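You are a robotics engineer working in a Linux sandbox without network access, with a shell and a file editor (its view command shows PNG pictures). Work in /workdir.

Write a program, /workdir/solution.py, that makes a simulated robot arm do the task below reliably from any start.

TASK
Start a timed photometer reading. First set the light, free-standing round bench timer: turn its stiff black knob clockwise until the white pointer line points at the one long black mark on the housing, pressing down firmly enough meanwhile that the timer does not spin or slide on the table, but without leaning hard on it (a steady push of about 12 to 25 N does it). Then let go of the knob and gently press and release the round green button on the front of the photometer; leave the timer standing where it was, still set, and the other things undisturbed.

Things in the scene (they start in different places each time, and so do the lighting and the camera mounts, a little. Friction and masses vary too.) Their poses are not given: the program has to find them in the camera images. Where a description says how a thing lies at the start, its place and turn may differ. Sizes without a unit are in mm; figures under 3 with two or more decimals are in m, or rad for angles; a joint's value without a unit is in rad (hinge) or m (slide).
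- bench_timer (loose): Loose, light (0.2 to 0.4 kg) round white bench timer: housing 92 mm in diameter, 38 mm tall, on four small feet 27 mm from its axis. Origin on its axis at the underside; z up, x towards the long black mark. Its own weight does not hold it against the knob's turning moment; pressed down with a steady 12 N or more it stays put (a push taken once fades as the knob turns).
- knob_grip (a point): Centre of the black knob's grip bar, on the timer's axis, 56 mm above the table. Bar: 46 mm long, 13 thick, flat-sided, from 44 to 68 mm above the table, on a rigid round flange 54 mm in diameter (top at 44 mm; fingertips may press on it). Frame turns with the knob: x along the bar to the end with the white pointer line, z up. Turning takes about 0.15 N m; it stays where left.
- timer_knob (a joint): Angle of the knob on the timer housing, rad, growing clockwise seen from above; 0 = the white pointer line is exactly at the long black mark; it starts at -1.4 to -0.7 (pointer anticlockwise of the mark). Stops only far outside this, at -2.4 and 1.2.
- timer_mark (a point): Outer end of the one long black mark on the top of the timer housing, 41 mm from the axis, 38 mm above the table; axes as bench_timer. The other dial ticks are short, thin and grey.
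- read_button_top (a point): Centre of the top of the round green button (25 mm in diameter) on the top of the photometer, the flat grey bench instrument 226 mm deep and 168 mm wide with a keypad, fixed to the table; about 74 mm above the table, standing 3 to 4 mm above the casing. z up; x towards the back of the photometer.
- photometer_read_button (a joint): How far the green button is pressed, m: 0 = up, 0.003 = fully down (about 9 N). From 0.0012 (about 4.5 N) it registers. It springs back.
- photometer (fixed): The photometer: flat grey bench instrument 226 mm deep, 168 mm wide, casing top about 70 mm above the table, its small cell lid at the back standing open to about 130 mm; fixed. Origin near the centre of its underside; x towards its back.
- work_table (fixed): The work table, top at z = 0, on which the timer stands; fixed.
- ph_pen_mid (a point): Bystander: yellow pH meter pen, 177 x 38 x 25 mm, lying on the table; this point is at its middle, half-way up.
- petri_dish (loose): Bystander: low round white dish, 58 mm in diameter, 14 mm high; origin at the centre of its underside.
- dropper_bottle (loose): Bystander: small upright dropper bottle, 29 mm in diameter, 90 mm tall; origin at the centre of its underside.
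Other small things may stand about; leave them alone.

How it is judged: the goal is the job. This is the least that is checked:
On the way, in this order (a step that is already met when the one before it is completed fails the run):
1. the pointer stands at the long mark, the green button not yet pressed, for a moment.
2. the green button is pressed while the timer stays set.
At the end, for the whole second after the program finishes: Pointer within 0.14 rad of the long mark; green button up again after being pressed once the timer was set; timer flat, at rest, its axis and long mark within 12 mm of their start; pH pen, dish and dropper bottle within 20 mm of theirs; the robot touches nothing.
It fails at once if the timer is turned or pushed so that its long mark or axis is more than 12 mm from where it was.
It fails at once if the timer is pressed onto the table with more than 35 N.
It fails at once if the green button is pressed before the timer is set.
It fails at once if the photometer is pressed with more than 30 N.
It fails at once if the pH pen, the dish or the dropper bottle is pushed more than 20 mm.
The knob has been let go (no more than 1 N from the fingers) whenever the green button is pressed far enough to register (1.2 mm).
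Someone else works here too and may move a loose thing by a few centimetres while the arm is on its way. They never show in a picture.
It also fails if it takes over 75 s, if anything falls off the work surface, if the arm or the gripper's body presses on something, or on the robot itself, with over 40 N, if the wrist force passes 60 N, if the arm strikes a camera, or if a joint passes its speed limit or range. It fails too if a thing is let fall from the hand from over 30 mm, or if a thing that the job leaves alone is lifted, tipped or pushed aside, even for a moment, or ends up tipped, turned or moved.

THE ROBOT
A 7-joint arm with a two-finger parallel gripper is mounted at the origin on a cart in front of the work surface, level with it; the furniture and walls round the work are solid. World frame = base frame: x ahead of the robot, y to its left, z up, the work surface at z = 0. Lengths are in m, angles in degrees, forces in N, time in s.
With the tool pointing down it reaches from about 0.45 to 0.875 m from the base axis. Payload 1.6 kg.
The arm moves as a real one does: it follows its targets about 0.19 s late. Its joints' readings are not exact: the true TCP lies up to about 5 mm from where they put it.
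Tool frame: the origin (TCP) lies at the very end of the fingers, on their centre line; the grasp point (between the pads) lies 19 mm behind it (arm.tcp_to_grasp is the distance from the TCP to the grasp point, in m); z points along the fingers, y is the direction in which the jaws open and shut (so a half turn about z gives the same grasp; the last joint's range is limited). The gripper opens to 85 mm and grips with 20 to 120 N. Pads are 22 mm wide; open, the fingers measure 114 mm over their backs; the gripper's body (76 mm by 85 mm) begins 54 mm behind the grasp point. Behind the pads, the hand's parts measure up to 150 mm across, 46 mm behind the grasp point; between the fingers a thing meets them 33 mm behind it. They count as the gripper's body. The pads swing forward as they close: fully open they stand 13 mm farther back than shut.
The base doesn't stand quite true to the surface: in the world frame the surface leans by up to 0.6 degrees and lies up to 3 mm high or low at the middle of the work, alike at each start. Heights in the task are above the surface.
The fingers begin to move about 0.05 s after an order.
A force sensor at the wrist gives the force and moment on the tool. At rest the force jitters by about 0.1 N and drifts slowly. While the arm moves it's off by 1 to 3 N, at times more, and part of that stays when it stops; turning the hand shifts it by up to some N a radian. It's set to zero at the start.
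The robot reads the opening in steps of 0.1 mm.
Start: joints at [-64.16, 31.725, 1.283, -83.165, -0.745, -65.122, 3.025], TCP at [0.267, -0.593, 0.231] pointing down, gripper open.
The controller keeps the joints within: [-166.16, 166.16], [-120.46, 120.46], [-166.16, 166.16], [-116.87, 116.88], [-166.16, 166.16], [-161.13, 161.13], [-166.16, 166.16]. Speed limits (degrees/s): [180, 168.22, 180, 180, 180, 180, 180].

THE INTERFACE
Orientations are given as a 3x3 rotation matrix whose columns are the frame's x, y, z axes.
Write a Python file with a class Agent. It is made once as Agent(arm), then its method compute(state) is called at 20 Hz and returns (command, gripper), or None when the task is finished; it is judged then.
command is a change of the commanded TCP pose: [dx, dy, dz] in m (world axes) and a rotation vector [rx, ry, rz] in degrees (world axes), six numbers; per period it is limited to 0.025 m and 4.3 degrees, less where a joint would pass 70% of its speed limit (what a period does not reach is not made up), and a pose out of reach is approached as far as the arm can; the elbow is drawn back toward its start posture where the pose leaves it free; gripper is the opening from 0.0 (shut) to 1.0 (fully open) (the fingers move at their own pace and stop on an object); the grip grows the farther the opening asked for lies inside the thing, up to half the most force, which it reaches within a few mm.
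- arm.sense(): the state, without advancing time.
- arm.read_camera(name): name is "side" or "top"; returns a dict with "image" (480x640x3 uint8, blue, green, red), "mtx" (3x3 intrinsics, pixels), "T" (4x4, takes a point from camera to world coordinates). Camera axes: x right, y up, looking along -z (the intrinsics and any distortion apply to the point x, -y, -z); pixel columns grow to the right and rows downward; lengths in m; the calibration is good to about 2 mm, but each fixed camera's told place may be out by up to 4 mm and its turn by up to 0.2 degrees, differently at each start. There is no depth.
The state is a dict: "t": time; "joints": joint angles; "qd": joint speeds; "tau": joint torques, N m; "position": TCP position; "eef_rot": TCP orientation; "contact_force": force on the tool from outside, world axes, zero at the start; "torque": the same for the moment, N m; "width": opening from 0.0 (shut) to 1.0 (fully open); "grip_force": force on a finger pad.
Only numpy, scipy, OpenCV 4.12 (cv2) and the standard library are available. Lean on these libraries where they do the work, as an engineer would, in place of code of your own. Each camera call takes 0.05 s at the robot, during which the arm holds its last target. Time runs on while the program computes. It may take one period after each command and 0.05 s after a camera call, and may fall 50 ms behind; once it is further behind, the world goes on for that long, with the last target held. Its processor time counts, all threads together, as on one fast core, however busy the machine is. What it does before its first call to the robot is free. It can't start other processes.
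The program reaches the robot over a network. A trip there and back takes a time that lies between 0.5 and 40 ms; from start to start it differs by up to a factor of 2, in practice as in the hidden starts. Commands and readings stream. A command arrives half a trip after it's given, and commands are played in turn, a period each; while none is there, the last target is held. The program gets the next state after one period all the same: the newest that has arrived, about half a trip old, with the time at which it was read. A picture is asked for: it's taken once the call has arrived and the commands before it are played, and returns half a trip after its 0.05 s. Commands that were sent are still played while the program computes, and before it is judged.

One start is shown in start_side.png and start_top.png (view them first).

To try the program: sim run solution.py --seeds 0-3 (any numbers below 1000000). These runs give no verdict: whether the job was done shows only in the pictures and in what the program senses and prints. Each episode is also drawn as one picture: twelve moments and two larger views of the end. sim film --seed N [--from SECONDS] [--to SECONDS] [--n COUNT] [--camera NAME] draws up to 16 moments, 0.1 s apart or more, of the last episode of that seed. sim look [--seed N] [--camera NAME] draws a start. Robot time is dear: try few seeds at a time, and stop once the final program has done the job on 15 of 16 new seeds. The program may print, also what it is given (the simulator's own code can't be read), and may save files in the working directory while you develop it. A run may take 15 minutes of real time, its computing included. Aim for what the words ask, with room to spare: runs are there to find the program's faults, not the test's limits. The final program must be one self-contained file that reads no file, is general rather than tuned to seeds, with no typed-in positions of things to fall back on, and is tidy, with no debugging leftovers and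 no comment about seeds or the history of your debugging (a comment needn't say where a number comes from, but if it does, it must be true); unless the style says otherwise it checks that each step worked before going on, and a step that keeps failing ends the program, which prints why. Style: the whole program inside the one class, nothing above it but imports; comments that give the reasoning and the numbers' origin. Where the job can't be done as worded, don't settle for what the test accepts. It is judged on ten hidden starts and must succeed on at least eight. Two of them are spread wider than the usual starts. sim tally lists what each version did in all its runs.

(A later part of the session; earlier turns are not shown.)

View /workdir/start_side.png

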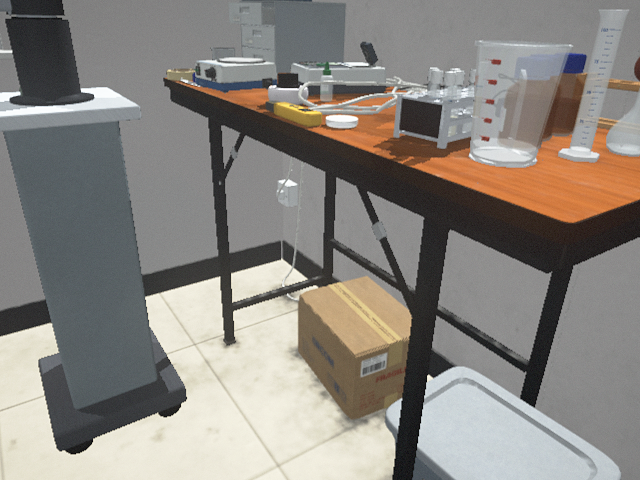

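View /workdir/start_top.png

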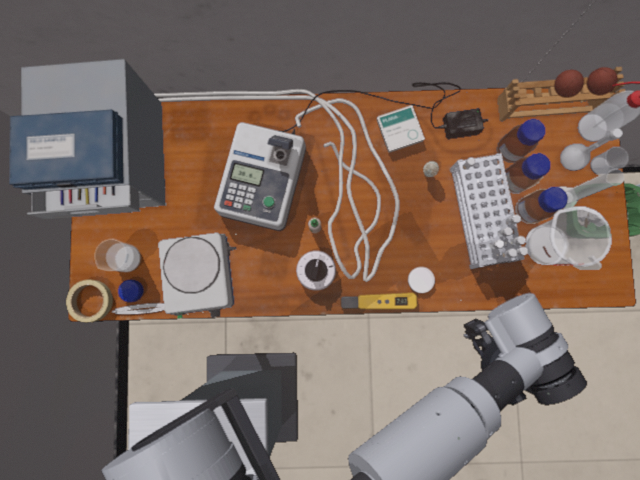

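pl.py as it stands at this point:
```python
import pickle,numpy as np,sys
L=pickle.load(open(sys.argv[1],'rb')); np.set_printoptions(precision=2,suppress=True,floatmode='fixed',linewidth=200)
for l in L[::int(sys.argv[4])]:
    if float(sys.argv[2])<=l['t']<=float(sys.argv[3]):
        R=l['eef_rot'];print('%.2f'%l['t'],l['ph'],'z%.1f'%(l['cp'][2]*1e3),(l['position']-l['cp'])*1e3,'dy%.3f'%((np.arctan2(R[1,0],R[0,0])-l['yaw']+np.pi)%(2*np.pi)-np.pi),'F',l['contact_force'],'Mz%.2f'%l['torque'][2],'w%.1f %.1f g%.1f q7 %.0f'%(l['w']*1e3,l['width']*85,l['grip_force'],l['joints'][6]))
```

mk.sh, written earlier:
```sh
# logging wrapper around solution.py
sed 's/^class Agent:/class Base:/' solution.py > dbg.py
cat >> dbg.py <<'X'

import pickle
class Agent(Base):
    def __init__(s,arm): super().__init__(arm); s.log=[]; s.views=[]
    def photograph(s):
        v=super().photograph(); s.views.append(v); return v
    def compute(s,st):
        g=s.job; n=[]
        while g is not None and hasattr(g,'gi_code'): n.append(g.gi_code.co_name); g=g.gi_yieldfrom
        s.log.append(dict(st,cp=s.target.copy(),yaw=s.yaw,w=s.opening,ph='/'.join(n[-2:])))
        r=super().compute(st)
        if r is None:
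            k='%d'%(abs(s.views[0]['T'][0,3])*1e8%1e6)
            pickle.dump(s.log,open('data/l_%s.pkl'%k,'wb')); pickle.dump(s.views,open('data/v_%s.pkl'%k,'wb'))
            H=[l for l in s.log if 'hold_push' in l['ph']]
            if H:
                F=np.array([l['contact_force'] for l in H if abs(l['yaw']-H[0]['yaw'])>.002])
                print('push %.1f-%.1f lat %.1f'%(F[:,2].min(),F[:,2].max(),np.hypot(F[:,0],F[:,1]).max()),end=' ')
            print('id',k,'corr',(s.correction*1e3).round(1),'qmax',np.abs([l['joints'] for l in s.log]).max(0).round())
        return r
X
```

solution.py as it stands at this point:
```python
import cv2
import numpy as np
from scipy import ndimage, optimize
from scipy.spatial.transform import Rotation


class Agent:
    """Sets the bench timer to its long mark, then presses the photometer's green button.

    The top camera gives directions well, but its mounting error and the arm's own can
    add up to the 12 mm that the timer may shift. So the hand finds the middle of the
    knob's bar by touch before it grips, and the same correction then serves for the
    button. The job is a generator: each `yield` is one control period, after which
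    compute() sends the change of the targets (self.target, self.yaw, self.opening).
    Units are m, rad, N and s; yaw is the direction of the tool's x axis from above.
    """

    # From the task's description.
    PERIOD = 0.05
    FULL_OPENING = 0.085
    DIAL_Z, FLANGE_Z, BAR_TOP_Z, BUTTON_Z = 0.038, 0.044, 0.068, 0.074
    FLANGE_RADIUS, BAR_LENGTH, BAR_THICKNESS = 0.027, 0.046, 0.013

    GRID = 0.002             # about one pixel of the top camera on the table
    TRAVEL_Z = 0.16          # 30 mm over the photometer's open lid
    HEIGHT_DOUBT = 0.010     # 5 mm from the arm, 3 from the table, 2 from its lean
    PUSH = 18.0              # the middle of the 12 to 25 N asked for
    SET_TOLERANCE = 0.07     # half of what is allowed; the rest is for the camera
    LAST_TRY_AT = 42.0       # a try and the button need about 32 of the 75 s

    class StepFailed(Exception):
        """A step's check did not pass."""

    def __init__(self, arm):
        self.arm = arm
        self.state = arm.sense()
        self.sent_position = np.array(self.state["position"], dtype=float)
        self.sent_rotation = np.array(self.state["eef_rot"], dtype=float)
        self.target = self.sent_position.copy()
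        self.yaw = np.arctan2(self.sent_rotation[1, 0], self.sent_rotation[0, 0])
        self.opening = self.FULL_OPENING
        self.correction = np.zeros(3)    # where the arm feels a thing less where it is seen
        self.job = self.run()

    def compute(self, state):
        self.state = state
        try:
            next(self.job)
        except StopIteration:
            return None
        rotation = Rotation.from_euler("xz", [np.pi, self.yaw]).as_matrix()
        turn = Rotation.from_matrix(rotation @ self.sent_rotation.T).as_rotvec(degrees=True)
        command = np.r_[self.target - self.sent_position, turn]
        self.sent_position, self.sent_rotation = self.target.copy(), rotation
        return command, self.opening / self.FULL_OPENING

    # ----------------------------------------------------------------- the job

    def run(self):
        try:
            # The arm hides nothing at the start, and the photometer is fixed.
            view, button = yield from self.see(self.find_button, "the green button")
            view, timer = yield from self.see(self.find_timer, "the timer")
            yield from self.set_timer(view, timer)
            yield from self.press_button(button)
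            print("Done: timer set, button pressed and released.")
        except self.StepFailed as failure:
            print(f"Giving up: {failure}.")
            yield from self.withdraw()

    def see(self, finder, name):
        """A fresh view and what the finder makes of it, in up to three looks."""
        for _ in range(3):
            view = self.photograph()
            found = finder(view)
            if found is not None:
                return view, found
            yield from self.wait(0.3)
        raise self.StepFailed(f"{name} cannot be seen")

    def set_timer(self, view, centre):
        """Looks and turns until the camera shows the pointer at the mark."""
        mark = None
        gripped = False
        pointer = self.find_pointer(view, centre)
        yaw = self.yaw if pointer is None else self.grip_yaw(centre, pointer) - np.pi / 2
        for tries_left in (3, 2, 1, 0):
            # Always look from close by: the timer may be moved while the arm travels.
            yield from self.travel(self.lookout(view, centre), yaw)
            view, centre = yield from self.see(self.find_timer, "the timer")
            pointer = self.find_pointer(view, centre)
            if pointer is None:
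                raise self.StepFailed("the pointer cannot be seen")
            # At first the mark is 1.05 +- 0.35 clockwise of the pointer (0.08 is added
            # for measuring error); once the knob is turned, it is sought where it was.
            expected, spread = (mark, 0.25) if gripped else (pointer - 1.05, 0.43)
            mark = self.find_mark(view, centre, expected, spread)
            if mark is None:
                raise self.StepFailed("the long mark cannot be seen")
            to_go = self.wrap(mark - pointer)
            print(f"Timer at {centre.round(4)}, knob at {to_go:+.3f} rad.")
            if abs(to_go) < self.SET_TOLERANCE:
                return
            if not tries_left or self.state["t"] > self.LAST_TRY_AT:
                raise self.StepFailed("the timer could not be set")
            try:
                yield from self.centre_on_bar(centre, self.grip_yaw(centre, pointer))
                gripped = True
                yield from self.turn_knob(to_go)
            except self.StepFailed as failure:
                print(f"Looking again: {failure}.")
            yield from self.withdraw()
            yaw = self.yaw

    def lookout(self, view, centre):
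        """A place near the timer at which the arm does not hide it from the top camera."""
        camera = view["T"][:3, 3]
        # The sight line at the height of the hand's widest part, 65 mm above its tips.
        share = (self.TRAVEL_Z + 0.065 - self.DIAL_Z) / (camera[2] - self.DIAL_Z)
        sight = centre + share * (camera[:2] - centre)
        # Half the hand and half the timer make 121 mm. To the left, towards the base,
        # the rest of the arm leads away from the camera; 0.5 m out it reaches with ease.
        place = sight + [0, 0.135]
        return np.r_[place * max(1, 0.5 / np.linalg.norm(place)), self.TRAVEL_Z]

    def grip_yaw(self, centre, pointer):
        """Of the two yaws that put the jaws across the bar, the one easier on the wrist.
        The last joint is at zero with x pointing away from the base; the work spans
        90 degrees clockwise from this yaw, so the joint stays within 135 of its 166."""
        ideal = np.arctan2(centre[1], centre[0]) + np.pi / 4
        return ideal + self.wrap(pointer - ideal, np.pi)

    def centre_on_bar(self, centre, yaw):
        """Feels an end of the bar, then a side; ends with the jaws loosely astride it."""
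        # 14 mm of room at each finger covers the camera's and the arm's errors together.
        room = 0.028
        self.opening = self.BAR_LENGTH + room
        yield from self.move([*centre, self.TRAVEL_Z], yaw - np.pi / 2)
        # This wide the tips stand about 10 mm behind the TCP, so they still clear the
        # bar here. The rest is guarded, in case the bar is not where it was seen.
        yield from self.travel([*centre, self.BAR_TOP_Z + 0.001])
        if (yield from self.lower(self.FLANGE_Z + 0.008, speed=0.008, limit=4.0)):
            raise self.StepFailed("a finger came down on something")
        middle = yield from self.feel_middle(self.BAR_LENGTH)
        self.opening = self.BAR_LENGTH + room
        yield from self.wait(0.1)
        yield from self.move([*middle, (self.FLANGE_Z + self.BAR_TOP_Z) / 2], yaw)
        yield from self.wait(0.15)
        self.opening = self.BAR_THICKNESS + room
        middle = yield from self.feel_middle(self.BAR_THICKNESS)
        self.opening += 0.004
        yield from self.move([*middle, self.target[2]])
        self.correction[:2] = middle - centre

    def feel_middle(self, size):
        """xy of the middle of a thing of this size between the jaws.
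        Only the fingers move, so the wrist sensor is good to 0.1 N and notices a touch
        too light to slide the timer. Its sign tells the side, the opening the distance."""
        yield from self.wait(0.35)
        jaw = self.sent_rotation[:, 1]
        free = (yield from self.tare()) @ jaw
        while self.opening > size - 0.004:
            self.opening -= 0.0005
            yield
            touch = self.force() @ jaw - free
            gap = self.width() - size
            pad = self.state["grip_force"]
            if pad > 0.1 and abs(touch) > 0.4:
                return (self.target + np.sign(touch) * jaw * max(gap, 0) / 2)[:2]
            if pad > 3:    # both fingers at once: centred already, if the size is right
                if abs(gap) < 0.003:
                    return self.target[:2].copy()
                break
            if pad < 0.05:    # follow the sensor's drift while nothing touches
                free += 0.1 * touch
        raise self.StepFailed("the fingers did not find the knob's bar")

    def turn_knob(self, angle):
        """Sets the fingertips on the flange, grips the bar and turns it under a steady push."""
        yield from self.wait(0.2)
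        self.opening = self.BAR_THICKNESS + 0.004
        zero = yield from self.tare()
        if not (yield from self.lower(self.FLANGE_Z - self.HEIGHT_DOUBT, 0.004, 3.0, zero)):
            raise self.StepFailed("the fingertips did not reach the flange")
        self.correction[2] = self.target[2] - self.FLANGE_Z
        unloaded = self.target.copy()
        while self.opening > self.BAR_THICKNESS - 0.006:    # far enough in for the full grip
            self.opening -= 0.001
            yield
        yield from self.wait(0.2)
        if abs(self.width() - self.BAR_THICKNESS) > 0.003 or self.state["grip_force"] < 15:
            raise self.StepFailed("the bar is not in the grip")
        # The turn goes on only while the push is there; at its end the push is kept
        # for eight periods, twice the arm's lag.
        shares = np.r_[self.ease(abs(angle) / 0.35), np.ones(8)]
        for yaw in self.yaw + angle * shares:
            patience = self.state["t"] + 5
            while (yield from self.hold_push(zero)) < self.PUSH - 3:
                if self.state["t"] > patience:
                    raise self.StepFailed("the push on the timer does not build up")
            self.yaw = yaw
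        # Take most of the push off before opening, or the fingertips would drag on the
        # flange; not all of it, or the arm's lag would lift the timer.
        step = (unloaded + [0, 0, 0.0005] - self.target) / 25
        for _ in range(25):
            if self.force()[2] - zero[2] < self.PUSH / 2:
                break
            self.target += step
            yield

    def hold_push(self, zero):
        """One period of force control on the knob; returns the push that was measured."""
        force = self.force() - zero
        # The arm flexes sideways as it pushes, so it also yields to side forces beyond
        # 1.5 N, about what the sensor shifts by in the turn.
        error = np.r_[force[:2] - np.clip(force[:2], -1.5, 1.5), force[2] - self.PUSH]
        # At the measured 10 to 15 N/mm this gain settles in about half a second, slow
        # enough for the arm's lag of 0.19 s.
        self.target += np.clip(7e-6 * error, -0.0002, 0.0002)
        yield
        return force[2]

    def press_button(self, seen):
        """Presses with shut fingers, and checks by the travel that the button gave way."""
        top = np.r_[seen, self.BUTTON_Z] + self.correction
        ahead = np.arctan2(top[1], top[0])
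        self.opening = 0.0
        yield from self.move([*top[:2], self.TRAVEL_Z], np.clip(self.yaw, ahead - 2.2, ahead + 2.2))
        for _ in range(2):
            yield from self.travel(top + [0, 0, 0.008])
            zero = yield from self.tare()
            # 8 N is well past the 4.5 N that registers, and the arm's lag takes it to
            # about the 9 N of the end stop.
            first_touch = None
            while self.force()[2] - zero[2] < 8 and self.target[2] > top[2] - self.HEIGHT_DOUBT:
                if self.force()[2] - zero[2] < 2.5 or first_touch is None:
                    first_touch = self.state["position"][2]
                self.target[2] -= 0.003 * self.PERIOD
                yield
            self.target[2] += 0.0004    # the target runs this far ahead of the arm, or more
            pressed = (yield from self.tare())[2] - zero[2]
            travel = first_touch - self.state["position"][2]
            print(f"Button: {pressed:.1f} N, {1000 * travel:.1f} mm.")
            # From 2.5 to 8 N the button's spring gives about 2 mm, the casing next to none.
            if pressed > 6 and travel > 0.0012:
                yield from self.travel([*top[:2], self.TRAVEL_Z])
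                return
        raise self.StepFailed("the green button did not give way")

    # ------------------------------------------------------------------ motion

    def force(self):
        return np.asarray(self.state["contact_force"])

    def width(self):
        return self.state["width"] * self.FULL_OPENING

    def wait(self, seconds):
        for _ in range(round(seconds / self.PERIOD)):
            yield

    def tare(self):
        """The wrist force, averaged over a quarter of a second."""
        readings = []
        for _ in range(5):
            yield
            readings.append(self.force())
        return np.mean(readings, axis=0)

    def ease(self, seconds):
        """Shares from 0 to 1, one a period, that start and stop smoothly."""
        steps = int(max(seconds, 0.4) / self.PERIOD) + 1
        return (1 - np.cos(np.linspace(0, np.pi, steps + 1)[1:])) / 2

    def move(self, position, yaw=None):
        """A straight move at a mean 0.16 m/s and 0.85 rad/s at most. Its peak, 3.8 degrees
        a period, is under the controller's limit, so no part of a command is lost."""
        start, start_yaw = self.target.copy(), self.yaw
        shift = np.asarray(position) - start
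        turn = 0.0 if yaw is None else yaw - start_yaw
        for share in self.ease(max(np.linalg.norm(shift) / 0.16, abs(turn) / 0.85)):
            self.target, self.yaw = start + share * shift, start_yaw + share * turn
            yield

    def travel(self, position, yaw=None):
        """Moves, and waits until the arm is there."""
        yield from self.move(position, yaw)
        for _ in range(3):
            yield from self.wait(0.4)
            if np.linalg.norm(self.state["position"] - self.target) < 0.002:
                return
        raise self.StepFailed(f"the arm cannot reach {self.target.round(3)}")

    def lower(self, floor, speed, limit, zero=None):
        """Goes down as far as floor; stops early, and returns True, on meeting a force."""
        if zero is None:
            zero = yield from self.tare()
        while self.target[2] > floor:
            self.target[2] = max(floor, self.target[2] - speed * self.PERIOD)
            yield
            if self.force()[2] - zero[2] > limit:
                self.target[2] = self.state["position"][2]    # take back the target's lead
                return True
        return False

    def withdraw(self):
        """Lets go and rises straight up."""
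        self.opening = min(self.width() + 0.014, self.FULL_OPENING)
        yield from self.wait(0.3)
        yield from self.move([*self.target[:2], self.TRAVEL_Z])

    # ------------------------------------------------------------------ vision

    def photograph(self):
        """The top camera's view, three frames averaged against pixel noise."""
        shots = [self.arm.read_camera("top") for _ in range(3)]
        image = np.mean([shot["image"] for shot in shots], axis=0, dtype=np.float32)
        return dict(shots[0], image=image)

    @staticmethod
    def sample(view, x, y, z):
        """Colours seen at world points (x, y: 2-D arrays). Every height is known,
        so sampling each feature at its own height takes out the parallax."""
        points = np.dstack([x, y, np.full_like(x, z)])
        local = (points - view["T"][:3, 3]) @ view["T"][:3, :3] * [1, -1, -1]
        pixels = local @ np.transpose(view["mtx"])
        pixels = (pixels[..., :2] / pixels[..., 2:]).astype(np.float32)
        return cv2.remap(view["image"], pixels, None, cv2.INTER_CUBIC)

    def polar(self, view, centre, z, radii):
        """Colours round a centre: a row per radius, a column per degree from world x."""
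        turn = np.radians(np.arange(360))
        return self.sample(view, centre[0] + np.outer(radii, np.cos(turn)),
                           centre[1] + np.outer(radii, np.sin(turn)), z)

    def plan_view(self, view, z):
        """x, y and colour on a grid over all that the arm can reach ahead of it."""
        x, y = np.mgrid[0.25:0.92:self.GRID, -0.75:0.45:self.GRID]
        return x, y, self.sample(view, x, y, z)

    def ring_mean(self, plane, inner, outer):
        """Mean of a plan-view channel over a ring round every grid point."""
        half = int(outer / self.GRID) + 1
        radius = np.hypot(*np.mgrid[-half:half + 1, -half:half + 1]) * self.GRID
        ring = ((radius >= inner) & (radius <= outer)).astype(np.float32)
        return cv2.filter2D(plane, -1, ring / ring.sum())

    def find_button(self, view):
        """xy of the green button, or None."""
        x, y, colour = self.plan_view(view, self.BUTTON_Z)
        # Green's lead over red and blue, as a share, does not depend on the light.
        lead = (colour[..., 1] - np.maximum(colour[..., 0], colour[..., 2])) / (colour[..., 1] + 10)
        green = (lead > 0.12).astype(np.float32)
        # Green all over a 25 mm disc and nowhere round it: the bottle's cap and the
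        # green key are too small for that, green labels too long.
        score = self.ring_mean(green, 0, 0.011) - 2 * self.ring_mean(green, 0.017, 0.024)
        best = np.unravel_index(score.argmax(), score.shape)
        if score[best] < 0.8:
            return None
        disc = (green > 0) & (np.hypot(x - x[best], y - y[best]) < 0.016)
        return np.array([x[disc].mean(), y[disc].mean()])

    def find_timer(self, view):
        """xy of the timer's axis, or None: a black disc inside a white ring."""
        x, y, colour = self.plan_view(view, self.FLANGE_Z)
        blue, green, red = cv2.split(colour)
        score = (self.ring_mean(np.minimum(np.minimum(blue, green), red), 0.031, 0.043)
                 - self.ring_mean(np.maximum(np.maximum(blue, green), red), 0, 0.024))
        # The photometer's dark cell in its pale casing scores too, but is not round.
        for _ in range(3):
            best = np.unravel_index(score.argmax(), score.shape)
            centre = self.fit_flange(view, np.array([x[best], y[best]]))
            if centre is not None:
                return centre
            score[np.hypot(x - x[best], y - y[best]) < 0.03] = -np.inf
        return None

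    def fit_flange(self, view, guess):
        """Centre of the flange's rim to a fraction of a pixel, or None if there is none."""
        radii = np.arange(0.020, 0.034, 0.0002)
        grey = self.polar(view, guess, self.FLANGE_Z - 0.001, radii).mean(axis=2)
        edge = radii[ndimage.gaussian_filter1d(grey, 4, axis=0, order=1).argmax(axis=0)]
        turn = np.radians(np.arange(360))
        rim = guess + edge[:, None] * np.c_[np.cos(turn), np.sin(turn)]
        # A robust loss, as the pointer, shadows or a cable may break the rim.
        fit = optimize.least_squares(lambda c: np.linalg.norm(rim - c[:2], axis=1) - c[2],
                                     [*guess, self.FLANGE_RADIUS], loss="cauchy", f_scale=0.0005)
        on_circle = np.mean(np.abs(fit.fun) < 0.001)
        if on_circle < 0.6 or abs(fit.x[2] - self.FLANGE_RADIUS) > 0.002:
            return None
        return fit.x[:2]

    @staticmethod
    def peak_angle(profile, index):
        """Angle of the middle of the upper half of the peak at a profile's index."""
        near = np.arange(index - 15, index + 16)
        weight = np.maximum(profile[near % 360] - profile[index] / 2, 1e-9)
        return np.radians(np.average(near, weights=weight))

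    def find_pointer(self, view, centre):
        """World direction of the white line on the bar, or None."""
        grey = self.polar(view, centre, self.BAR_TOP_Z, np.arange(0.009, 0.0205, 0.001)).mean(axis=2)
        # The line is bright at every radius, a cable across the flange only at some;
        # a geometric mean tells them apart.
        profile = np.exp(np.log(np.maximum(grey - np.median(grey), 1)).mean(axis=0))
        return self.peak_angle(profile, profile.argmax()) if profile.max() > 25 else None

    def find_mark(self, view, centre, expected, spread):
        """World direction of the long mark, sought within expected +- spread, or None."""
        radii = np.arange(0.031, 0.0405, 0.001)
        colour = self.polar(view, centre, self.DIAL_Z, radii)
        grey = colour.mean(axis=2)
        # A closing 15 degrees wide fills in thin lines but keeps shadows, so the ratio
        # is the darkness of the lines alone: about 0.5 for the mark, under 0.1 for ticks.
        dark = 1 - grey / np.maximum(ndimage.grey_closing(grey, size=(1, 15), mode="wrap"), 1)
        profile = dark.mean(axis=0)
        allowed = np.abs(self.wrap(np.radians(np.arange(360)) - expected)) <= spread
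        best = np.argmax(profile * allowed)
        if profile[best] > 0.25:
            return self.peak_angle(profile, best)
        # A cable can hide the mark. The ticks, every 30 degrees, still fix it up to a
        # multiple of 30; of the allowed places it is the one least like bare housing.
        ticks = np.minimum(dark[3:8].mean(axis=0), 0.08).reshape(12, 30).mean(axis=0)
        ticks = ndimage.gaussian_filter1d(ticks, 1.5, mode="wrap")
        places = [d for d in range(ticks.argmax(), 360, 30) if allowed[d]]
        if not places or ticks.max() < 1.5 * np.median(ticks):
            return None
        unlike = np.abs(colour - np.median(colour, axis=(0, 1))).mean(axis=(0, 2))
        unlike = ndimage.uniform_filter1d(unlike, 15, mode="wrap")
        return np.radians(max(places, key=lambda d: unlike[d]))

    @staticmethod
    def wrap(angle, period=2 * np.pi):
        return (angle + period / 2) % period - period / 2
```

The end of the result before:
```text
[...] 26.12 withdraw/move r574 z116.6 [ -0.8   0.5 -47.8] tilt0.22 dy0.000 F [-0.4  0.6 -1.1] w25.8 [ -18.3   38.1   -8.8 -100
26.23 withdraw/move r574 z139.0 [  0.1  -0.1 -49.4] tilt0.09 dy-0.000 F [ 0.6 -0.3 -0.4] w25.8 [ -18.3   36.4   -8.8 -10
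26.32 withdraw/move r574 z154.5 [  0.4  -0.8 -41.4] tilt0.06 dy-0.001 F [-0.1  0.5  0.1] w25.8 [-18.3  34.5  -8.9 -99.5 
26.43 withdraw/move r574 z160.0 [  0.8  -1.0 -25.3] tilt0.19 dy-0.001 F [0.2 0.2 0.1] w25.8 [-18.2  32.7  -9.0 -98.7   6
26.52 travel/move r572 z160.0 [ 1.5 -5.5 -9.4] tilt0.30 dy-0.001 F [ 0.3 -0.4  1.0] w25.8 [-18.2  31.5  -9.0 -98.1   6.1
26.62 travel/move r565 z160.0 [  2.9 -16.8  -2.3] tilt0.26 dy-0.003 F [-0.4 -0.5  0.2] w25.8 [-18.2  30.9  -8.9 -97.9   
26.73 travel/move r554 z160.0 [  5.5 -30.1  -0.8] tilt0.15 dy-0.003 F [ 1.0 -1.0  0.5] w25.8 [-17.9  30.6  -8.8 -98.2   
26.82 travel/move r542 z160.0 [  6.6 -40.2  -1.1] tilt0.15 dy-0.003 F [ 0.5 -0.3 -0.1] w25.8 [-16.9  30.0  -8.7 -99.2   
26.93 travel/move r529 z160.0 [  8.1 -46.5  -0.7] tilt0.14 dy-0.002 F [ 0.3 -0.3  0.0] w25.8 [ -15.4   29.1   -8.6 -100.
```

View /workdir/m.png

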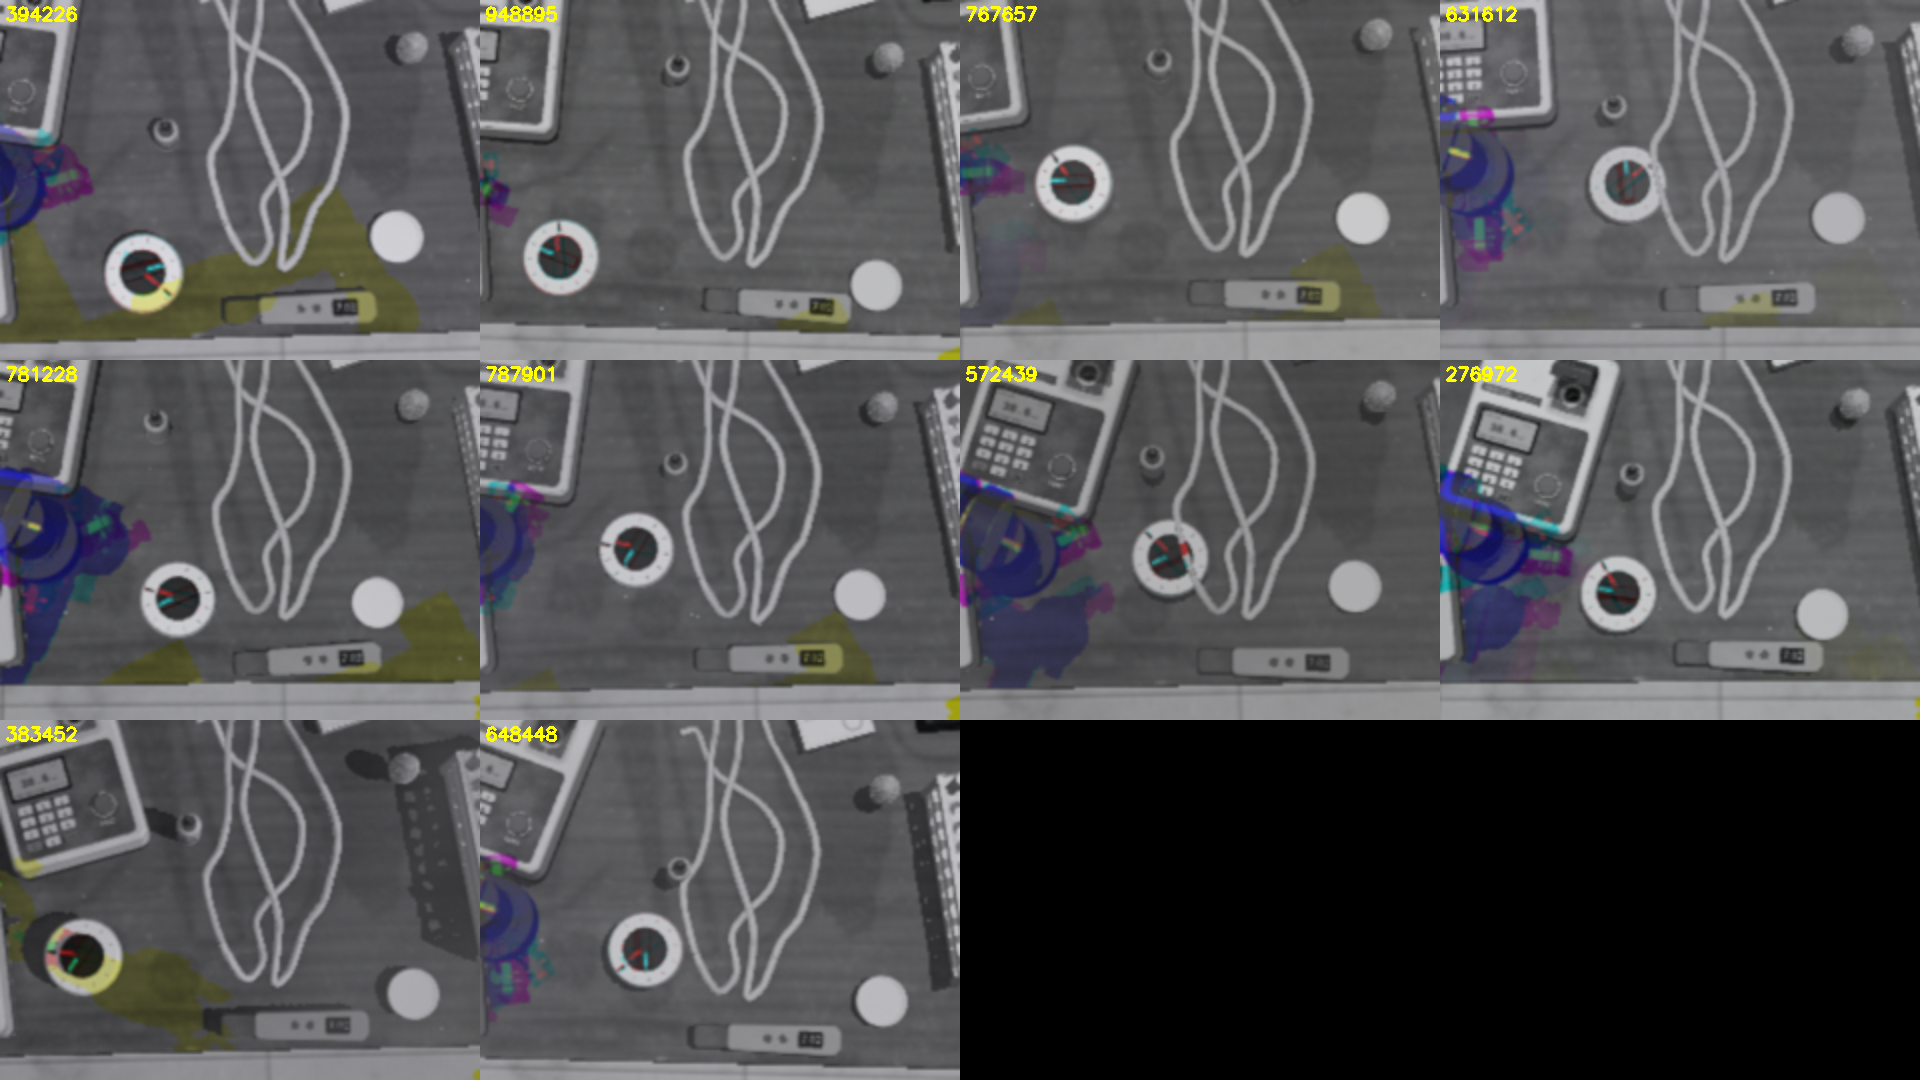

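```bash
cd /workdir; python3 - <<'E'
s=open('solution.py').read()
def rep(a,b):
    global s
    assert s.count(a)==1,a
    s=s.replace(a,b)
a=s.index("        grey = self.polar(view, centre, self.BAR_TOP_Z"); b=s.index("    def find_mark")
s=s[:a]+'''        radii = np.arange(0.009, 0.0205, 0.001)
        right, line, left = (self.polar(view, centre, self.BAR_TOP_Z, radii, aside).mean(axis=2)
                             for aside in (-0.0045, 0, 0.0045))
        # A white cable may cross the flange. Unlike it, the line has the black bar
        # close on both sides, and black opposite it, on the bar's other half.
        ridge = (line - np.maximum(left, right)).mean(axis=0)
        opposite = np.roll(np.maximum(line - np.median(line), 0).mean(axis=0), 180)
        best = np.argmax(ridge - opposite)
        return self.peak_angle(ridge, best) if ridge[best] > 15 else None

'''+s[b:]
rep('''    def polar(self, view, centre, z, radii):
        """Colours round a centre: a row per radius, a column per degree from world x."""
        turn = np.radians(np.arange(360))
        return self.sample(view, centre[0] + np.outer(radii, np.cos(turn)),
                           centre[1] + np.outer(radii, np.sin(turn)), z)
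''','''    def polar(self, view, centre, z, radii, aside=0.0):
        """Colours round a centre: a row per radius, a column per degree from world x.
        `aside` shifts every ray to its left."""
        rays = np.outer(radii + 1j * aside, np.exp(1j * np.radians(np.arange(360))))
        return self.sample(view, centre[0] + rays.real, centre[1] + rays.imag, z)
''')
rep("        for _ in range(3):\n            best = np.unravel","        for _ in range(6):\n            best = np.unravel")
rep("sight + [0, 0.135]","sight + [0, 0.14]")
rep('''        self.opening = self.BAR_THICKNESS + room
        middle = yield from self.feel_middle(self.BAR_THICKNESS)
        self.opening += 0.004
        yield from self.move([*middle, self.target[2]])
        self.correction[:2] = middle - centre
''','''        # The 22 mm pads met the bar's end, so it lies 17.5 mm to one side at most.
        self.opening = self.BAR_THICKNESS + 2 * 0.019
        middle = yield from self.feel_middle(self.BAR_THICKNESS)
        if np.linalg.norm(middle - centre) > room / 2:    # if it was moved, it may be turned too
            raise self.StepFailed("the timer is not where it was seen")
        self.opening += 0.004
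        yield from self.move([*middle, self.target[2]])
        return middle
''')
rep('''"""Feels an end of the bar, then a side; ends with the jaws loosely astride it."""
        # 14 mm of room at each finger covers the camera's and the arm's errors together.
        room = 0.028''','''"""Feels an end of the bar, then a side, and returns xy of its middle.
        Ends with the jaws loosely astride it."""
        # 15 mm of room at each finger covers the camera's and the arm's errors together.
        room = 0.030''')
rep("                yield from self.centre_on_bar(centre, self.grip_yaw(centre, pointer))\n                gripped = True\n","                felt = yield from self.centre_on_bar(centre, self.grip_yaw(centre, pointer))\n")
rep("        mark = None\n        gripped = False\n","        mark = felt = None\n")
rep("(mark, 0.25) if gripped else (pointer - 1.05, 0.43)","(pointer - 1.05, 0.43) if felt is None else (mark, 0.25)")
rep("            if abs(to_go) < self.SET_TOLERANCE:\n","            if felt is not None and abs(to_go) < self.SET_TOLERANCE:\n                self.correction[:2] = felt - centre\n")
rep("LAST_TRY_AT = 42.0       # a try and the button need about 32","LAST_TRY_AT = 39.0       # a try and the button need up to 35")
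rep("The top camera gives directions well, but its mounting error and the arm's own can\n    add up to the 12 mm","The top camera gives directions well, but its mounting error and the arm's own can\n    use up the 12 mm")
open('solution.py','w').write(s)
E
sh mk.sh
cat > tv2.py <<'E'
import pickle,glob,cv2,numpy as np
from solution import Agent
a=Agent.__new__(Agent); rng=np.random.default_rng(0)
V=[]
for f in glob.glob('data/g_*'):
    d=pickle.load(open(f,'rb')); V.append(dict(d['top'][0],image=np.mean([k['image'] for k in d['top']],0,dtype=np.float32)))
res=[]
for f in glob.glob('data/v_*'):
    W=pickle.load(open(f,'rb')); V.append(W[2]); v=W[-1]; c=a.find_timer(v);p=a.find_pointer(v,c); res.append(a.wrap(a.find_mark(v,c,p,.25)-p))
print('final',np.round(res,3))
def back(v,z):
    u,w=np.meshgrid(np.arange(640),np.arange(480)); r=(np.dstack([u,w,u*0+1])@np.linalg.inv(v['mtx']).T*[1,-1,-1])@v['T'][:3,:3].T
    P=v['T'][:3,3]+r*((z-v['T'][2,3])/r[...,2:]); return P[...,0]+1j*P[...,1]
E=[]
for v in V:
    c=a.find_timer(v);p=a.find_pointer(v,c);m=a.find_mark(v,c,p-1.05,.43)
    if c[1]<-.28: continue
    Z=back(v,.05)-complex(*c); B=(back(v,.068)-complex(*c))*np.exp(-1j*p); col=np.median(a.polar(v,c,.038,np.array([.035])),axis=(0,1))*[.88,.93,.95]
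    for k in range(12):
        M=(np.clip((.0045-abs((Z*np.exp(-1j*rng.uniform(0,6.3))).imag-rng.uniform(0,.04)))/.0023+.5,0,1)*~((abs(B.real)<.023)&(abs(B.imag)<.0065))).astype(np.float32)
        M=cv2.GaussianBlur(M,(0,0),.6)[...,None]; w=dict(v,image=((v['image']*(1-M)+M*col)*rng.uniform(.5,1.1)).astype(np.float32))
        c2=a.find_timer(w); p2=None if c2 is None else a.find_pointer(w,c2); m2=None if p2 is None else a.find_mark(w,c2,p2-1.05,.43)
        E.append([9 if c2 is None else np.linalg.norm(c2-c)*1e3,9 if p2 is None else abs(a.wrap(p2-p)),9 if m2 is None else abs(a.wrap(m2-m))])
E=np.array(E);print(len(E));print(np.sort(E,0)[-10:].T.round(2))
E
python3 tv2.py
cp dbg.py inj.py; cat >> inj.py <<'E'
Dbg=Agent
class Agent(Dbg):
    n=0
    def centre_on_bar(s,c,yaw):
        s.n+=1
        if s.n==1:
            k=int(abs(s.views[0]['T'][0,3])*1e8%1e6); s.k=k
            d={607164:(.03,0),832665:(0,.03),279808:(.011,.015),828936:(0,0)}[k]
            z=complex(*d)*np.exp(1j*yaw); c=c+[z.real,z.imag]; print('inject',d)
        return (yield from super().centre_on_bar(c,yaw))
    def turn_knob(s,a):
        if s.n==1 and s.k==828936: a-=.15
        yield from super().turn_knob(a)
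E
sim run inj.py --seeds 0-3
```

```text
final [ 0.038 -0.029 -0.022  0.014 -0.013 -0.016  0.018  0.006 -0.023 -0.026]
240
[[0.43 0.44 0.47 0.48 0.51 0.57 0.6  0.62 0.63 0.68]
 [0.02 0.02 0.03 0.03 0.03 0.03 0.04 0.04 0.04 0.04]
 [0.01 0.01 0.01 0.02 0.02 0.02 0.02 0.02 0.03 0.53]]
seed 0: ran (44.15 s)
  peaks (forces smoothed over 0.04 s; joint_speed as a share of its limit): {'wrist_N': 19.7, 'joint_speed': 0.39}
  printed:
    Timer at [ 0.4547 -0.1762], knob at -0.842 rad.
    inject (0.03, 0)
    Looking again: a finger came down on something.
    Timer at [ 0.4547 -0.1763], knob at -0.844 rad.
    Timer at [ 0.4547 -0.1763], knob at -0.006 rad.
    Button: 9.4 N, 2.6 mm.
    Done: timer set, button pressed and released.
    push 16.2-19.8 lat 4.1 first [ 0.4547 -0.1762] id 607164 corr [-2.2 -2.7  4.7] qmax [ 64.  40.  23. 116.  19.  65.  66.]
seed 1: ran (47.34 s)
  peaks (forces smoothed over 0.04 s; joint_speed as a share of its limit): {'wrist_N': 19.55, 'joint_speed': 0.33}
  printed:
    Timer at [ 0.4582 -0.2195], knob at -1.167 rad.
    inject (0, 0.03)
    Looking again: the fingers did not find the knob's bar.
    Timer at [ 0.4582 -0.2195], knob at -1.166 rad.
    Timer at [ 0.4583 -0.2195], knob at -0.021 rad.
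    Button: 8.9 N, 2.5 mm.
    Done: timer set, button pressed and released.
    push 16.0-18.9 lat 4.7 first [ 0.4582 -0.2195] id 832665 corr [ 3.1 -6.8  4.5] qmax [ 64.  41.  24. 115.  22.  65. 107.]
seed 2: ran (49.44 s)
  peaks (forces smoothed over 0.04 s; joint_speed as a share of its limit): {'wrist_N': 19.89, 'joint_speed': 0.4}
  printed:
    Timer at [ 0.427  -0.1885], knob at -1.006 rad.
    inject (0.011, 0.015)
    Looking again: the timer is not where it was seen.
    Timer at [ 0.4378 -0.1893], knob at -0.979 rad.
    Timer at [ 0.4377 -0.1893], knob at +0.012 rad.
    Button: 8.3 N, 2.5 mm.
    Done: timer set, button pressed and released.
    push 16.1-20.0 lat 4.0 first [ 0.4271 -0.1885] id 279808 corr [-2.  -2.9  4.6] qmax [ 64.  43.  37. 117.  32.  65. 120.]
seed 3: ran (64.99 s)
  peaks (forces smoothed over 0.04 s; joint_speed as a share of its limit): {'wrist_N': 19.55, 'joint_speed': 0.39}
  printed:
    Timer at [ 0.432  -0.1859], knob at -1.337 rad.
    inject (0, 0)
    Timer at [ 0.4321 -0.1859], knob at +0.149 rad.
    Timer at [ 0.4319 -0.1859], knob at +0.007 rad.
    Button: 8.6 N, 2.6 mm.
    Done: timer set, button pressed and released.
    push 11.2-19.2 lat 4.3 first [ 0.432  -0.1859] id 828936 corr [0.9 0.2 4.7] qmax [ 64.  44.  48. 117.  41.  65.  99.]
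seed 0 drawn, picture: /workdir/pics/film_33_0.png
seed 1 drawn, picture: /workdir/pics/film_33_1.png
seed 2 drawn, picture: /workdir/pics/film_33_2.png
seed 3 drawn, picture: /workdir/pics/film_33_3.png
4 run
```

```bash
cd /workdir; python3 pl.py data/l_279808.pkl 7.5 17 2
```

```text
7.50 centre_on_bar/lower z63.4 [ 0.17 -0.47  2.20] dy-0.000 F [-0.01  0.26  0.15] Mz0.01 w76.0 76.0 g0.0 q7 -19
7.60 centre_on_bar/lower z62.6 [ 0.22 -0.47  2.22] dy-0.000 F [-0.02  0.25  0.31] Mz0.00 w76.0 76.0 g0.0 q7 -19
7.70 centre_on_bar/lower z61.8 [ 0.06 -0.42  2.18] dy-0.000 F [ 0.01  0.38 -0.04] Mz-0.00 w76.0 76.0 g0.0 q7 -19
7.80 centre_on_bar/lower z61.0 [ 0.05 -0.45  2.19] dy-0.000 F [-0.10  0.24  0.19] Mz0.01 w76.0 76.0 g0.0 q7 -20
7.90 centre_on_bar/lower z60.2 [ 0.10 -0.45  2.20] dy-0.000 F [-0.29  0.11  0.03] Mz-0.00 w76.0 76.0 g0.0 q7 -20
8.00 centre_on_bar/lower z59.4 [ 0.11 -0.46  2.20] dy-0.000 F [0.13 0.13 0.25] Mz0.01 w76.0 76.0 g0.0 q7 -20
8.10 centre_on_bar/lower z58.6 [ 0.10 -0.45  2.20] dy-0.000 F [0.19 0.14 0.51] Mz-0.00 w76.0 76.0 g0.0 q7 -20
8.20 centre_on_bar/lower z57.8 [ 0.12 -0.47  2.20] dy-0.000 F [0.12 0.23 0.33] Mz0.01 w76.0 76.0 g0.0 q7 -20
8.30 centre_on_bar/lower z57.0 [ 0.13 -0.46  2.21] dy-0.000 F [-0.04  0.38  0.23] Mz-0.00 w76.0 76.0 g0.0 q7 -20
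8.40 centre_on_bar/lower z56.2 [ 0.15 -0.45  2.21] dy-0.000 F [0.16 0.28 0.13] Mz0.00 w76.0 76.0 g0.0 q7 -20
8.50 centre_on_bar/lower z55.4 [ 0.16 -0.45  2.20] dy-0.000 F [0.24 0.10 0.07] Mz0.00 w76.0 76.0 g0.0 q7 -21
8.60 centre_on_bar/lower z54.6 [ 0.16 -0.49  2.22] dy-0.000 F [ 0.16  0.11 -0.02] Mz0.00 w76.0 76.0 g0.0 q7 -21
8.70 centre_on_bar/lower z53.8 [ 0.18 -0.47  2.22] dy-0.000 F [0.12 0.11 0.13] Mz0.00 w76.0 76.0 g0.0 q7 -21
8.80 centre_on_bar/lower z53.0 [ 0.23 -0.48  2.25] dy-0.000 F [0.10 0.10 0.16] Mz-0.00 w76.0 76.0 g0.0 q7 -21
8.90 centre_on_bar/lower z52.2 [ 0.20 -0.47  2.23] dy-0.000 F [0.22 0.30 0.07] Mz0.00 w76.0 76.0 g0.0 q7 -21
9.00 feel_middle/wait z52.0 [ 0.18 -0.48  1.62] dy-0.000 F [-0.01  0.26  0.13] Mz-0.00 w76.0 76.0 g0.0 q7 -21
9.10 feel_middle/wait z52.0 [ 0.01 -0.45  0.87] dy-0.000 F [0.05 0.25 0.08] Mz-0.00 w76.0 76.0 g0.0 q7 -21
9.20 feel_middle/wait z52.0 [ 0.01 -0.44  0.51] dy-0.000 F [0.04 0.27 0.06] Mz0.01 w76.0 76.0 g0.0 q7 -21
9.30 feel_middle/wait z52.0 [ 0.05 -0.45  0.44] dy-0.000 F [0.05 0.13 0.03] Mz0.01 w76.0 76.0 g0.0 q7 -21
9.40 feel_middle/tare z52.0 [ 0.07 -0.44  0.43] dy-0.000 F [0.04 0.21 0.15] Mz0.00 w76.0 76.0 g0.0 q7 -21
9.50 feel_middle/tare z52.0 [ 0.07 -0.44  0.43] dy-0.000 F [0.16 0.26 0.09] Mz0.00 w76.0 76.0 g0.0 q7 -21
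9.60 centre_on_bar/feel_middle z52.0 [ 0.06 -0.43  0.43] dy-0.000 F [0.06 0.12 0.13] Mz0.00 w75.5 76.0 g0.0 q7 -21
9.70 centre_on_bar/feel_middle z52.0 [ 0.08 -0.44  0.44] dy-0.000 F [0.06 0.16 0.11] Mz0.00 w74.5 75.3 g0.0 q7 -21
9.80 centre_on_bar/feel_middle z52.0 [ 0.07 -0.47  0.45] dy-0.000 F [-0.35 -0.82  1.29] Mz-0.02 w73.5 74.3 g0.6 q7 -21
9.90 centre_on_bar/wait z52.0 [ 0.01 -0.82  0.53] dy-0.001 F [-0.11  0.19  0.28] Mz-0.02 w76.0 74.1 g0.0 q7 -21
10.00 centre_on_bar/move z52.0 [ 0.03 -0.72  0.49] dy-0.012 F [-0.01  0.15  0.09] Mz-0.01 w76.0 76.0 g0.0 q7 -21
10.10 centre_on_bar/move z52.1 [ 0.15 -0.43  0.42] dy-0.043 F [ 0.06  0.20 -0.11] Mz0.00 w76.0 76.0 g0.0 q7 -22
10.20 centre_on_bar/move z52.3 [0.29 0.04 0.26] dy-0.084 F [-0.10  0.01  0.15] Mz-0.01 w76.0 76.0 g0.0 q7 -22
10.30 centre_on_bar/move z52.4 [0.48 0.67 0.08] dy-0.129 F [ 0.31  0.06 -0.11] Mz-0.02 w76.0 76.0 g0.0 q7 -24
10.40 centre_on_bar/move z52.7 [ 0.77  1.52 -0.24] dy-0.171 F [-1.44 -0.08  0.32] Mz-0.05 w76.0 76.0 g0.4 q7 -27
10.50 centre_on_bar/move z53.0 [ 0.66  1.77 -0.64] dy-0.210 F [-1.22 -0.17  0.66] Mz-0.05 w76.0 76.0 g0.4 q7 -31
10.60 centre_on_bar/move z53.3 [ 0.58  1.98 -0.99] dy-0.242 F [-1.24 -0.15  0.51] Mz-0.06 w76.0 76.0 g0.5 q7 -36
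10.70 centre_on_bar/move z53.6 [ 0.69  2.13 -1.09] dy-0.268 F [-0.85  0.52  0.69] Mz-0.05 w76.0 76.0 g0.6 q7 -42
10.80 centre_on_bar/move z53.9 [ 0.90  2.22 -1.08] dy-0.286 F [-0.93 -0.73  0.09] Mz-0.03 w76.0 76.0 g0.5 q7 -48
10.90 centre_on_bar/move z54.3 [ 1.11  2.24 -1.10] dy-0.296 F [-0.95 -0.77  0.81] Mz-0.03 w76.0 76.0 g0.6 q7 -55
11.00 centre_on_bar/move z54.6 [ 1.20  2.00 -1.03] dy-0.297 F [-0.71 -0.81 -0.14] Mz-0.06 w76.0 76.0 g0.6 q7 -63
11.10 centre_on_bar/move z54.9 [ 1.38  1.77 -0.94] dy-0.290 F [-1.34 -1.27  0.80] Mz-0.06 w76.0 76.0 g0.9 q7 -70
11.20 centre_on_bar/move z55.2 [ 1.51  1.38 -0.81] dy-0.275 F [ 0.13 -2.09  2.28] Mz-0.08 w76.0 76.0 g1.2 q7 -77
11.30 centre_on_bar/move z55.4 [ 1.60  0.90 -0.64] dy-0.252 F [-0.04 -2.84  2.85] Mz-0.09 w76.0 76.0 g1.5 q7 -84
11.40 centre_on_bar/move z55.7 [ 1.56  0.66 -0.56] dy-0.221 F [-0.11 -1.53  1.03] Mz-0.04 w76.0 76.0 g0.7 q7 -91
11.50 centre_on_bar/move z55.8 [ 1.38  0.84 -0.62] dy-0.184 F [-0.24 -0.60 -0.12] Mz-0.03 w76.0 76.0 g0.5 q7 -97
11.60 centre_on_bar/move z55.9 [ 1.26  0.60 -0.58] dy-0.141 F [-0.09 -0.55 -0.14] Mz-0.02 w76.0 76.0 g0.4 q7 -102
11.70 centre_on_bar/move z56.0 [ 1.12  0.24 -0.48] dy-0.095 F [ 0.06 -0.24 -0.11] Mz-0.02 w76.0 76.0 g0.4 q7 -106
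11.80 centre_on_bar/wait z56.0 [ 1.00 -0.13 -0.36] dy-0.049 F [-0.18 -0.27  0.18] Mz-0.00 w76.0 76.0 g0.4 q7 -108
11.90 centre_on_bar/wait z56.0 [ 0.86 -0.35 -0.26] dy-0.021 F [ 0.02 -0.55  0.20] Mz-0.02 w76.0 76.0 g0.4 q7 -110
12.00 feel_middle/wait z56.0 [ 0.61 -0.36 -0.08] dy-0.008 F [ 0.60 -1.01  0.83] Mz-0.03 w51.0 75.5 g0.8 q7 -111
12.10 feel_middle/wait z56.0 [ 3.92 -2.47  1.28] dy-0.002 F [ 7.88 -3.13 11.34] Mz0.03 w51.0 62.2 g4.9 q7 -111
12.20 feel_middle/wait z56.0 [ 4.06 -2.43  1.83] dy-0.000 F [ 3.22 -1.62  5.70] Mz0.04 w51.0 51.2 g2.4 q7 -111
12.30 feel_middle/tare z56.0 [ 2.79 -1.84  1.58] dy-0.000 F [ 3.07 -2.18  5.92] Mz0.00 w51.0 51.0 g2.4 q7 -111
12.40 feel_middle/tare z56.0 [ 2.79 -1.89  1.59] dy-0.000 F [ 3.23 -2.27  5.84] Mz0.01 w51.0 51.0 g2.4 q7 -111
12.50 feel_middle/tare z56.0 [ 2.77 -1.90  1.58] dy0.000 F [ 3.19 -2.34  5.67] Mz-0.00 w51.0 51.0 g2.4 q7 -111
12.60 centre_on_bar/feel_middle z56.0 [ 2.79 -1.90  1.58] dy0.000 F [ 3.68 -2.71  5.65] Mz0.02 w50.0 50.8 g2.6 q7 -111
12.70 withdraw/wait z56.0 [ 2.77 -1.82  1.57] dy0.000 F [ 2.96 -1.25  4.40] Mz0.02 w64.8 50.6 g1.8 q7 -111
12.80 withdraw/wait z56.0 [ 0.60 -0.26  0.98] dy0.000 F [ 1.28 -0.20 -0.55] Mz0.00 w64.8 63.9 g0.4 q7 -111
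12.90 withdraw/wait z56.0 [ 0.65 -0.12  0.90] dy0.001 F [ 0.35  0.16 -0.29] Mz0.01 w64.8 64.8 g0.4 q7 -111
13.00 withdraw/move z61.1 [ 0.47 -0.25 -4.42] dy0.000 F [ 0.82 -0.23  0.10] Mz0.02 w64.8 64.8 g0.6 q7 -111
13.10 withdraw/move z75.6 [  0.09  -0.24 -18.77] dy0.000 F [ 1.52 -0.22  0.54] Mz0.02 w64.8 64.8 g0.8 q7 -111
13.20 withdraw/move z96.4 [ -2.26   0.57 -35.83] dy-0.001 F [ 0.23  0.39 -1.90] Mz0.00 w64.8 64.8 g0.3 q7 -111
13.30 withdraw/move z119.6 [ -2.21  -0.10 -46.30] dy-0.002 F [-0.83  1.11 -0.50] Mz-0.01 w64.8 64.8 g0.0 q7 -110
13.40 withdraw/move z140.4 [ -1.54  -0.35 -48.18] dy-0.002 F [-0.15  0.38 -0.60] Mz-0.00 w64.8 64.8 g0.0 q7 -109
13.50 withdraw/move z154.9 [ -0.88  -0.39 -41.06] dy-0.001 F [-0.15  0.31 -0.13] Mz0.02 w64.8 64.8 g0.0 q7 -108
13.60 withdraw/move z160.0 [ -0.37  -0.45 -25.89] dy-0.001 F [-0.91 -0.23  0.20] Mz0.01 w64.8 64.8 g0.0 q7 -107
13.70 travel/move z160.0 [ -2.89  -4.12 -10.72] dy-0.000 F [-0.64 -0.06  0.51] Mz0.02 w64.8 64.8 g0.0 q7 -106
13.80 travel/move z160.0 [-10.28 -14.03  -3.18] dy-0.001 F [-0.72 -0.10  0.47] Mz-0.01 w64.8 64.8 g0.0 q7 -106
13.90 travel/move z160.0 [-19.70 -26.02  -1.01] dy-0.003 F [-0.64  0.11  0.39] Mz0.00 w64.8 64.8 g0.0 q7 -105
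14.00 travel/move z160.0 [-27.49 -36.83   0.16] dy-0.004 F [-1.37 -0.69  0.13] Mz0.01 w64.8 64.8 g0.0 q7 -103
14.10 travel/move z160.0 [-31.64 -42.71   0.46] dy-0.004 F [-0.06 -0.29  0.03] Mz0.01 w64.8 64.8 g0.0 q7 -101
14.20 travel/move z160.0 [-31.67 -42.96   0.50] dy-0.003 F [-0.86 -0.11  0.24] Mz0.00 w64.8 64.8 g0.0 q7 -99
14.30 travel/move z160.0 [-27.51 -37.62   0.46] dy-0.001 F [ 0.14  1.02 -0.21] Mz0.01 w64.8 64.8 g0.0 q7 -96
14.40 travel/move z160.0 [-19.77 -27.24   0.29] dy-0.000 F [ 0.05  0.06 -0.67] Mz-0.01 w64.8 64.8 g0.0 q7 -94
14.50 travel/wait z160.0 [-10.18 -14.14   0.06] dy0.001 F [-0.17  0.63 -0.06] Mz-0.01 w64.8 64.8 g0.0 q7 -92
14.60 travel/wait z160.0 [-4.02 -5.59 -0.12] dy0.002 F [-0.30  1.09  0.22] Mz0.00 w64.8 64.8 g0.0 q7 -91
14.70 travel/wait z160.0 [-1.63 -2.40  0.07] dy0.001 F [-0.30  0.56  0.14] Mz-0.00 w64.8 64.8 g0.0 q7 -90
14.80 travel/wait z160.0 [-0.81 -1.44  0.14] dy-0.000 F [-0.70  0.27 -0.09] Mz-0.01 w64.8 64.8 g0.0 q7 -90
15.18 centre_on_bar/move z160.0 [0.20 0.04 0.34] dy0.004 F [-0.73  0.60 -0.11] Mz-0.01 w76.0 64.8 g0.0 q7 -90
15.28 centre_on_bar/move z160.0 [1.42 2.27 0.44] dy0.030 F [-0.73  0.48  0.01] Mz0.02 w76.0 71.7 g0.0 q7 -90
15.38 centre_on_bar/move z160.0 [3.75 6.58 0.51] dy0.076 F [-0.66  0.77  0.14] Mz0.01 w76.0 76.0 g0.0 q7 -89
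15.47 centre_on_bar/move z160.0 [ 6.73 11.67  0.75] dy0.131 F [-0.69  0.53  0.53] Mz0.00 w76.0 76.0 g0.0 q7 -88
15.57 centre_on_bar/move z160.0 [ 8.95 15.79  1.30] dy0.179 F [-0.58  0.89  0.34] Mz0.00 w76.0 76.0 g0.0 q7 -86
15.68 centre_on_bar/move z160.0 [10.99 19.41  1.70] dy0.222 F [ 0.15  1.35 -0.01] Mz0.01 w76.0 76.0 g0.0 q7 -84
15.78 centre_on_bar/move z160.0 [12.69 22.29  1.68] dy0.257 F [-0.04  1.04  0.42] Mz0.02 w76.0 76.0 g0.0 q7 -80
15.88 centre_on_bar/move z160.0 [14.01 24.12  1.61] dy0.280 F [-0.27  0.87  0.38] Mz-0.01 w76.0 76.0 g0.0 q7 -76
15.97 centre_on_bar/move z160.0 [14.45 24.99  1.57] dy0.291 F [ 0.55  0.39 -0.07] Mz0.00 w76.0 76.0 g0.0 q7 -72
16.07 centre_on_bar/move z160.0 [14.33 24.72  1.53] dy0.290 F [-0.22  0.82 -0.08] Mz0.00 w76.0 76.0 g0.0 q7 -67
16.18 centre_on_bar/move z160.0 [13.45 23.39  1.38] dy0.276 F [-0.71  0.41 -0.35] Mz0.02 w76.0 76.0 g0.0 q7 -62
16.27 centre_on_bar/move z160.0 [11.73 21.09  1.11] dy0.249 F [-0.15  0.21  0.15] Mz0.00 w76.0 76.0 g0.0 q7 -58
16.38 centre_on_bar/move z160.0 [ 9.36 17.89  0.76] dy0.212 F [0.03 0.13 0.29] Mz-0.01 w76.0 76.0 g0.0 q7 -53
16.48 centre_on_bar/move z160.0 [ 7.24 13.75  0.70] dy0.166 F [-0.05 -0.07 -0.50] Mz-0.00 w76.0 76.0 g0.0 q7 -50
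16.57 centre_on_bar/move z160.0 [4.80 8.98 0.69] dy0.113 F [-0.01 -0.18 -0.14] Mz-0.01 w76.0 76.0 g0.0 q7 -47
16.68 travel/move z158.4 [2.32 4.13 2.22] dy0.058 F [-0.48  0.26 -0.15] Mz0.01 w76.0 76.0 g0.0 q7 -44
16.77 travel/move z146.7 [ 0.86  1.24 13.86] dy0.024 F [-0.46  0.08  0.01] Mz0.00 w76.0 76.0 g0.0 q7 -43
16.88 travel/move z126.3 [ 1.10 -0.73 32.30] dy0.009 F [-0.19 -0.18  1.31] Mz-0.00 w76.0 76.0 g0.0 q7 -43
16.98 travel/move z102.7 [ 1.46 -1.10 45.70] dy0.003 F [0.18 0.12 0.89] Mz-0.00 w76.0 76.0 g0.0 q7 -43
```

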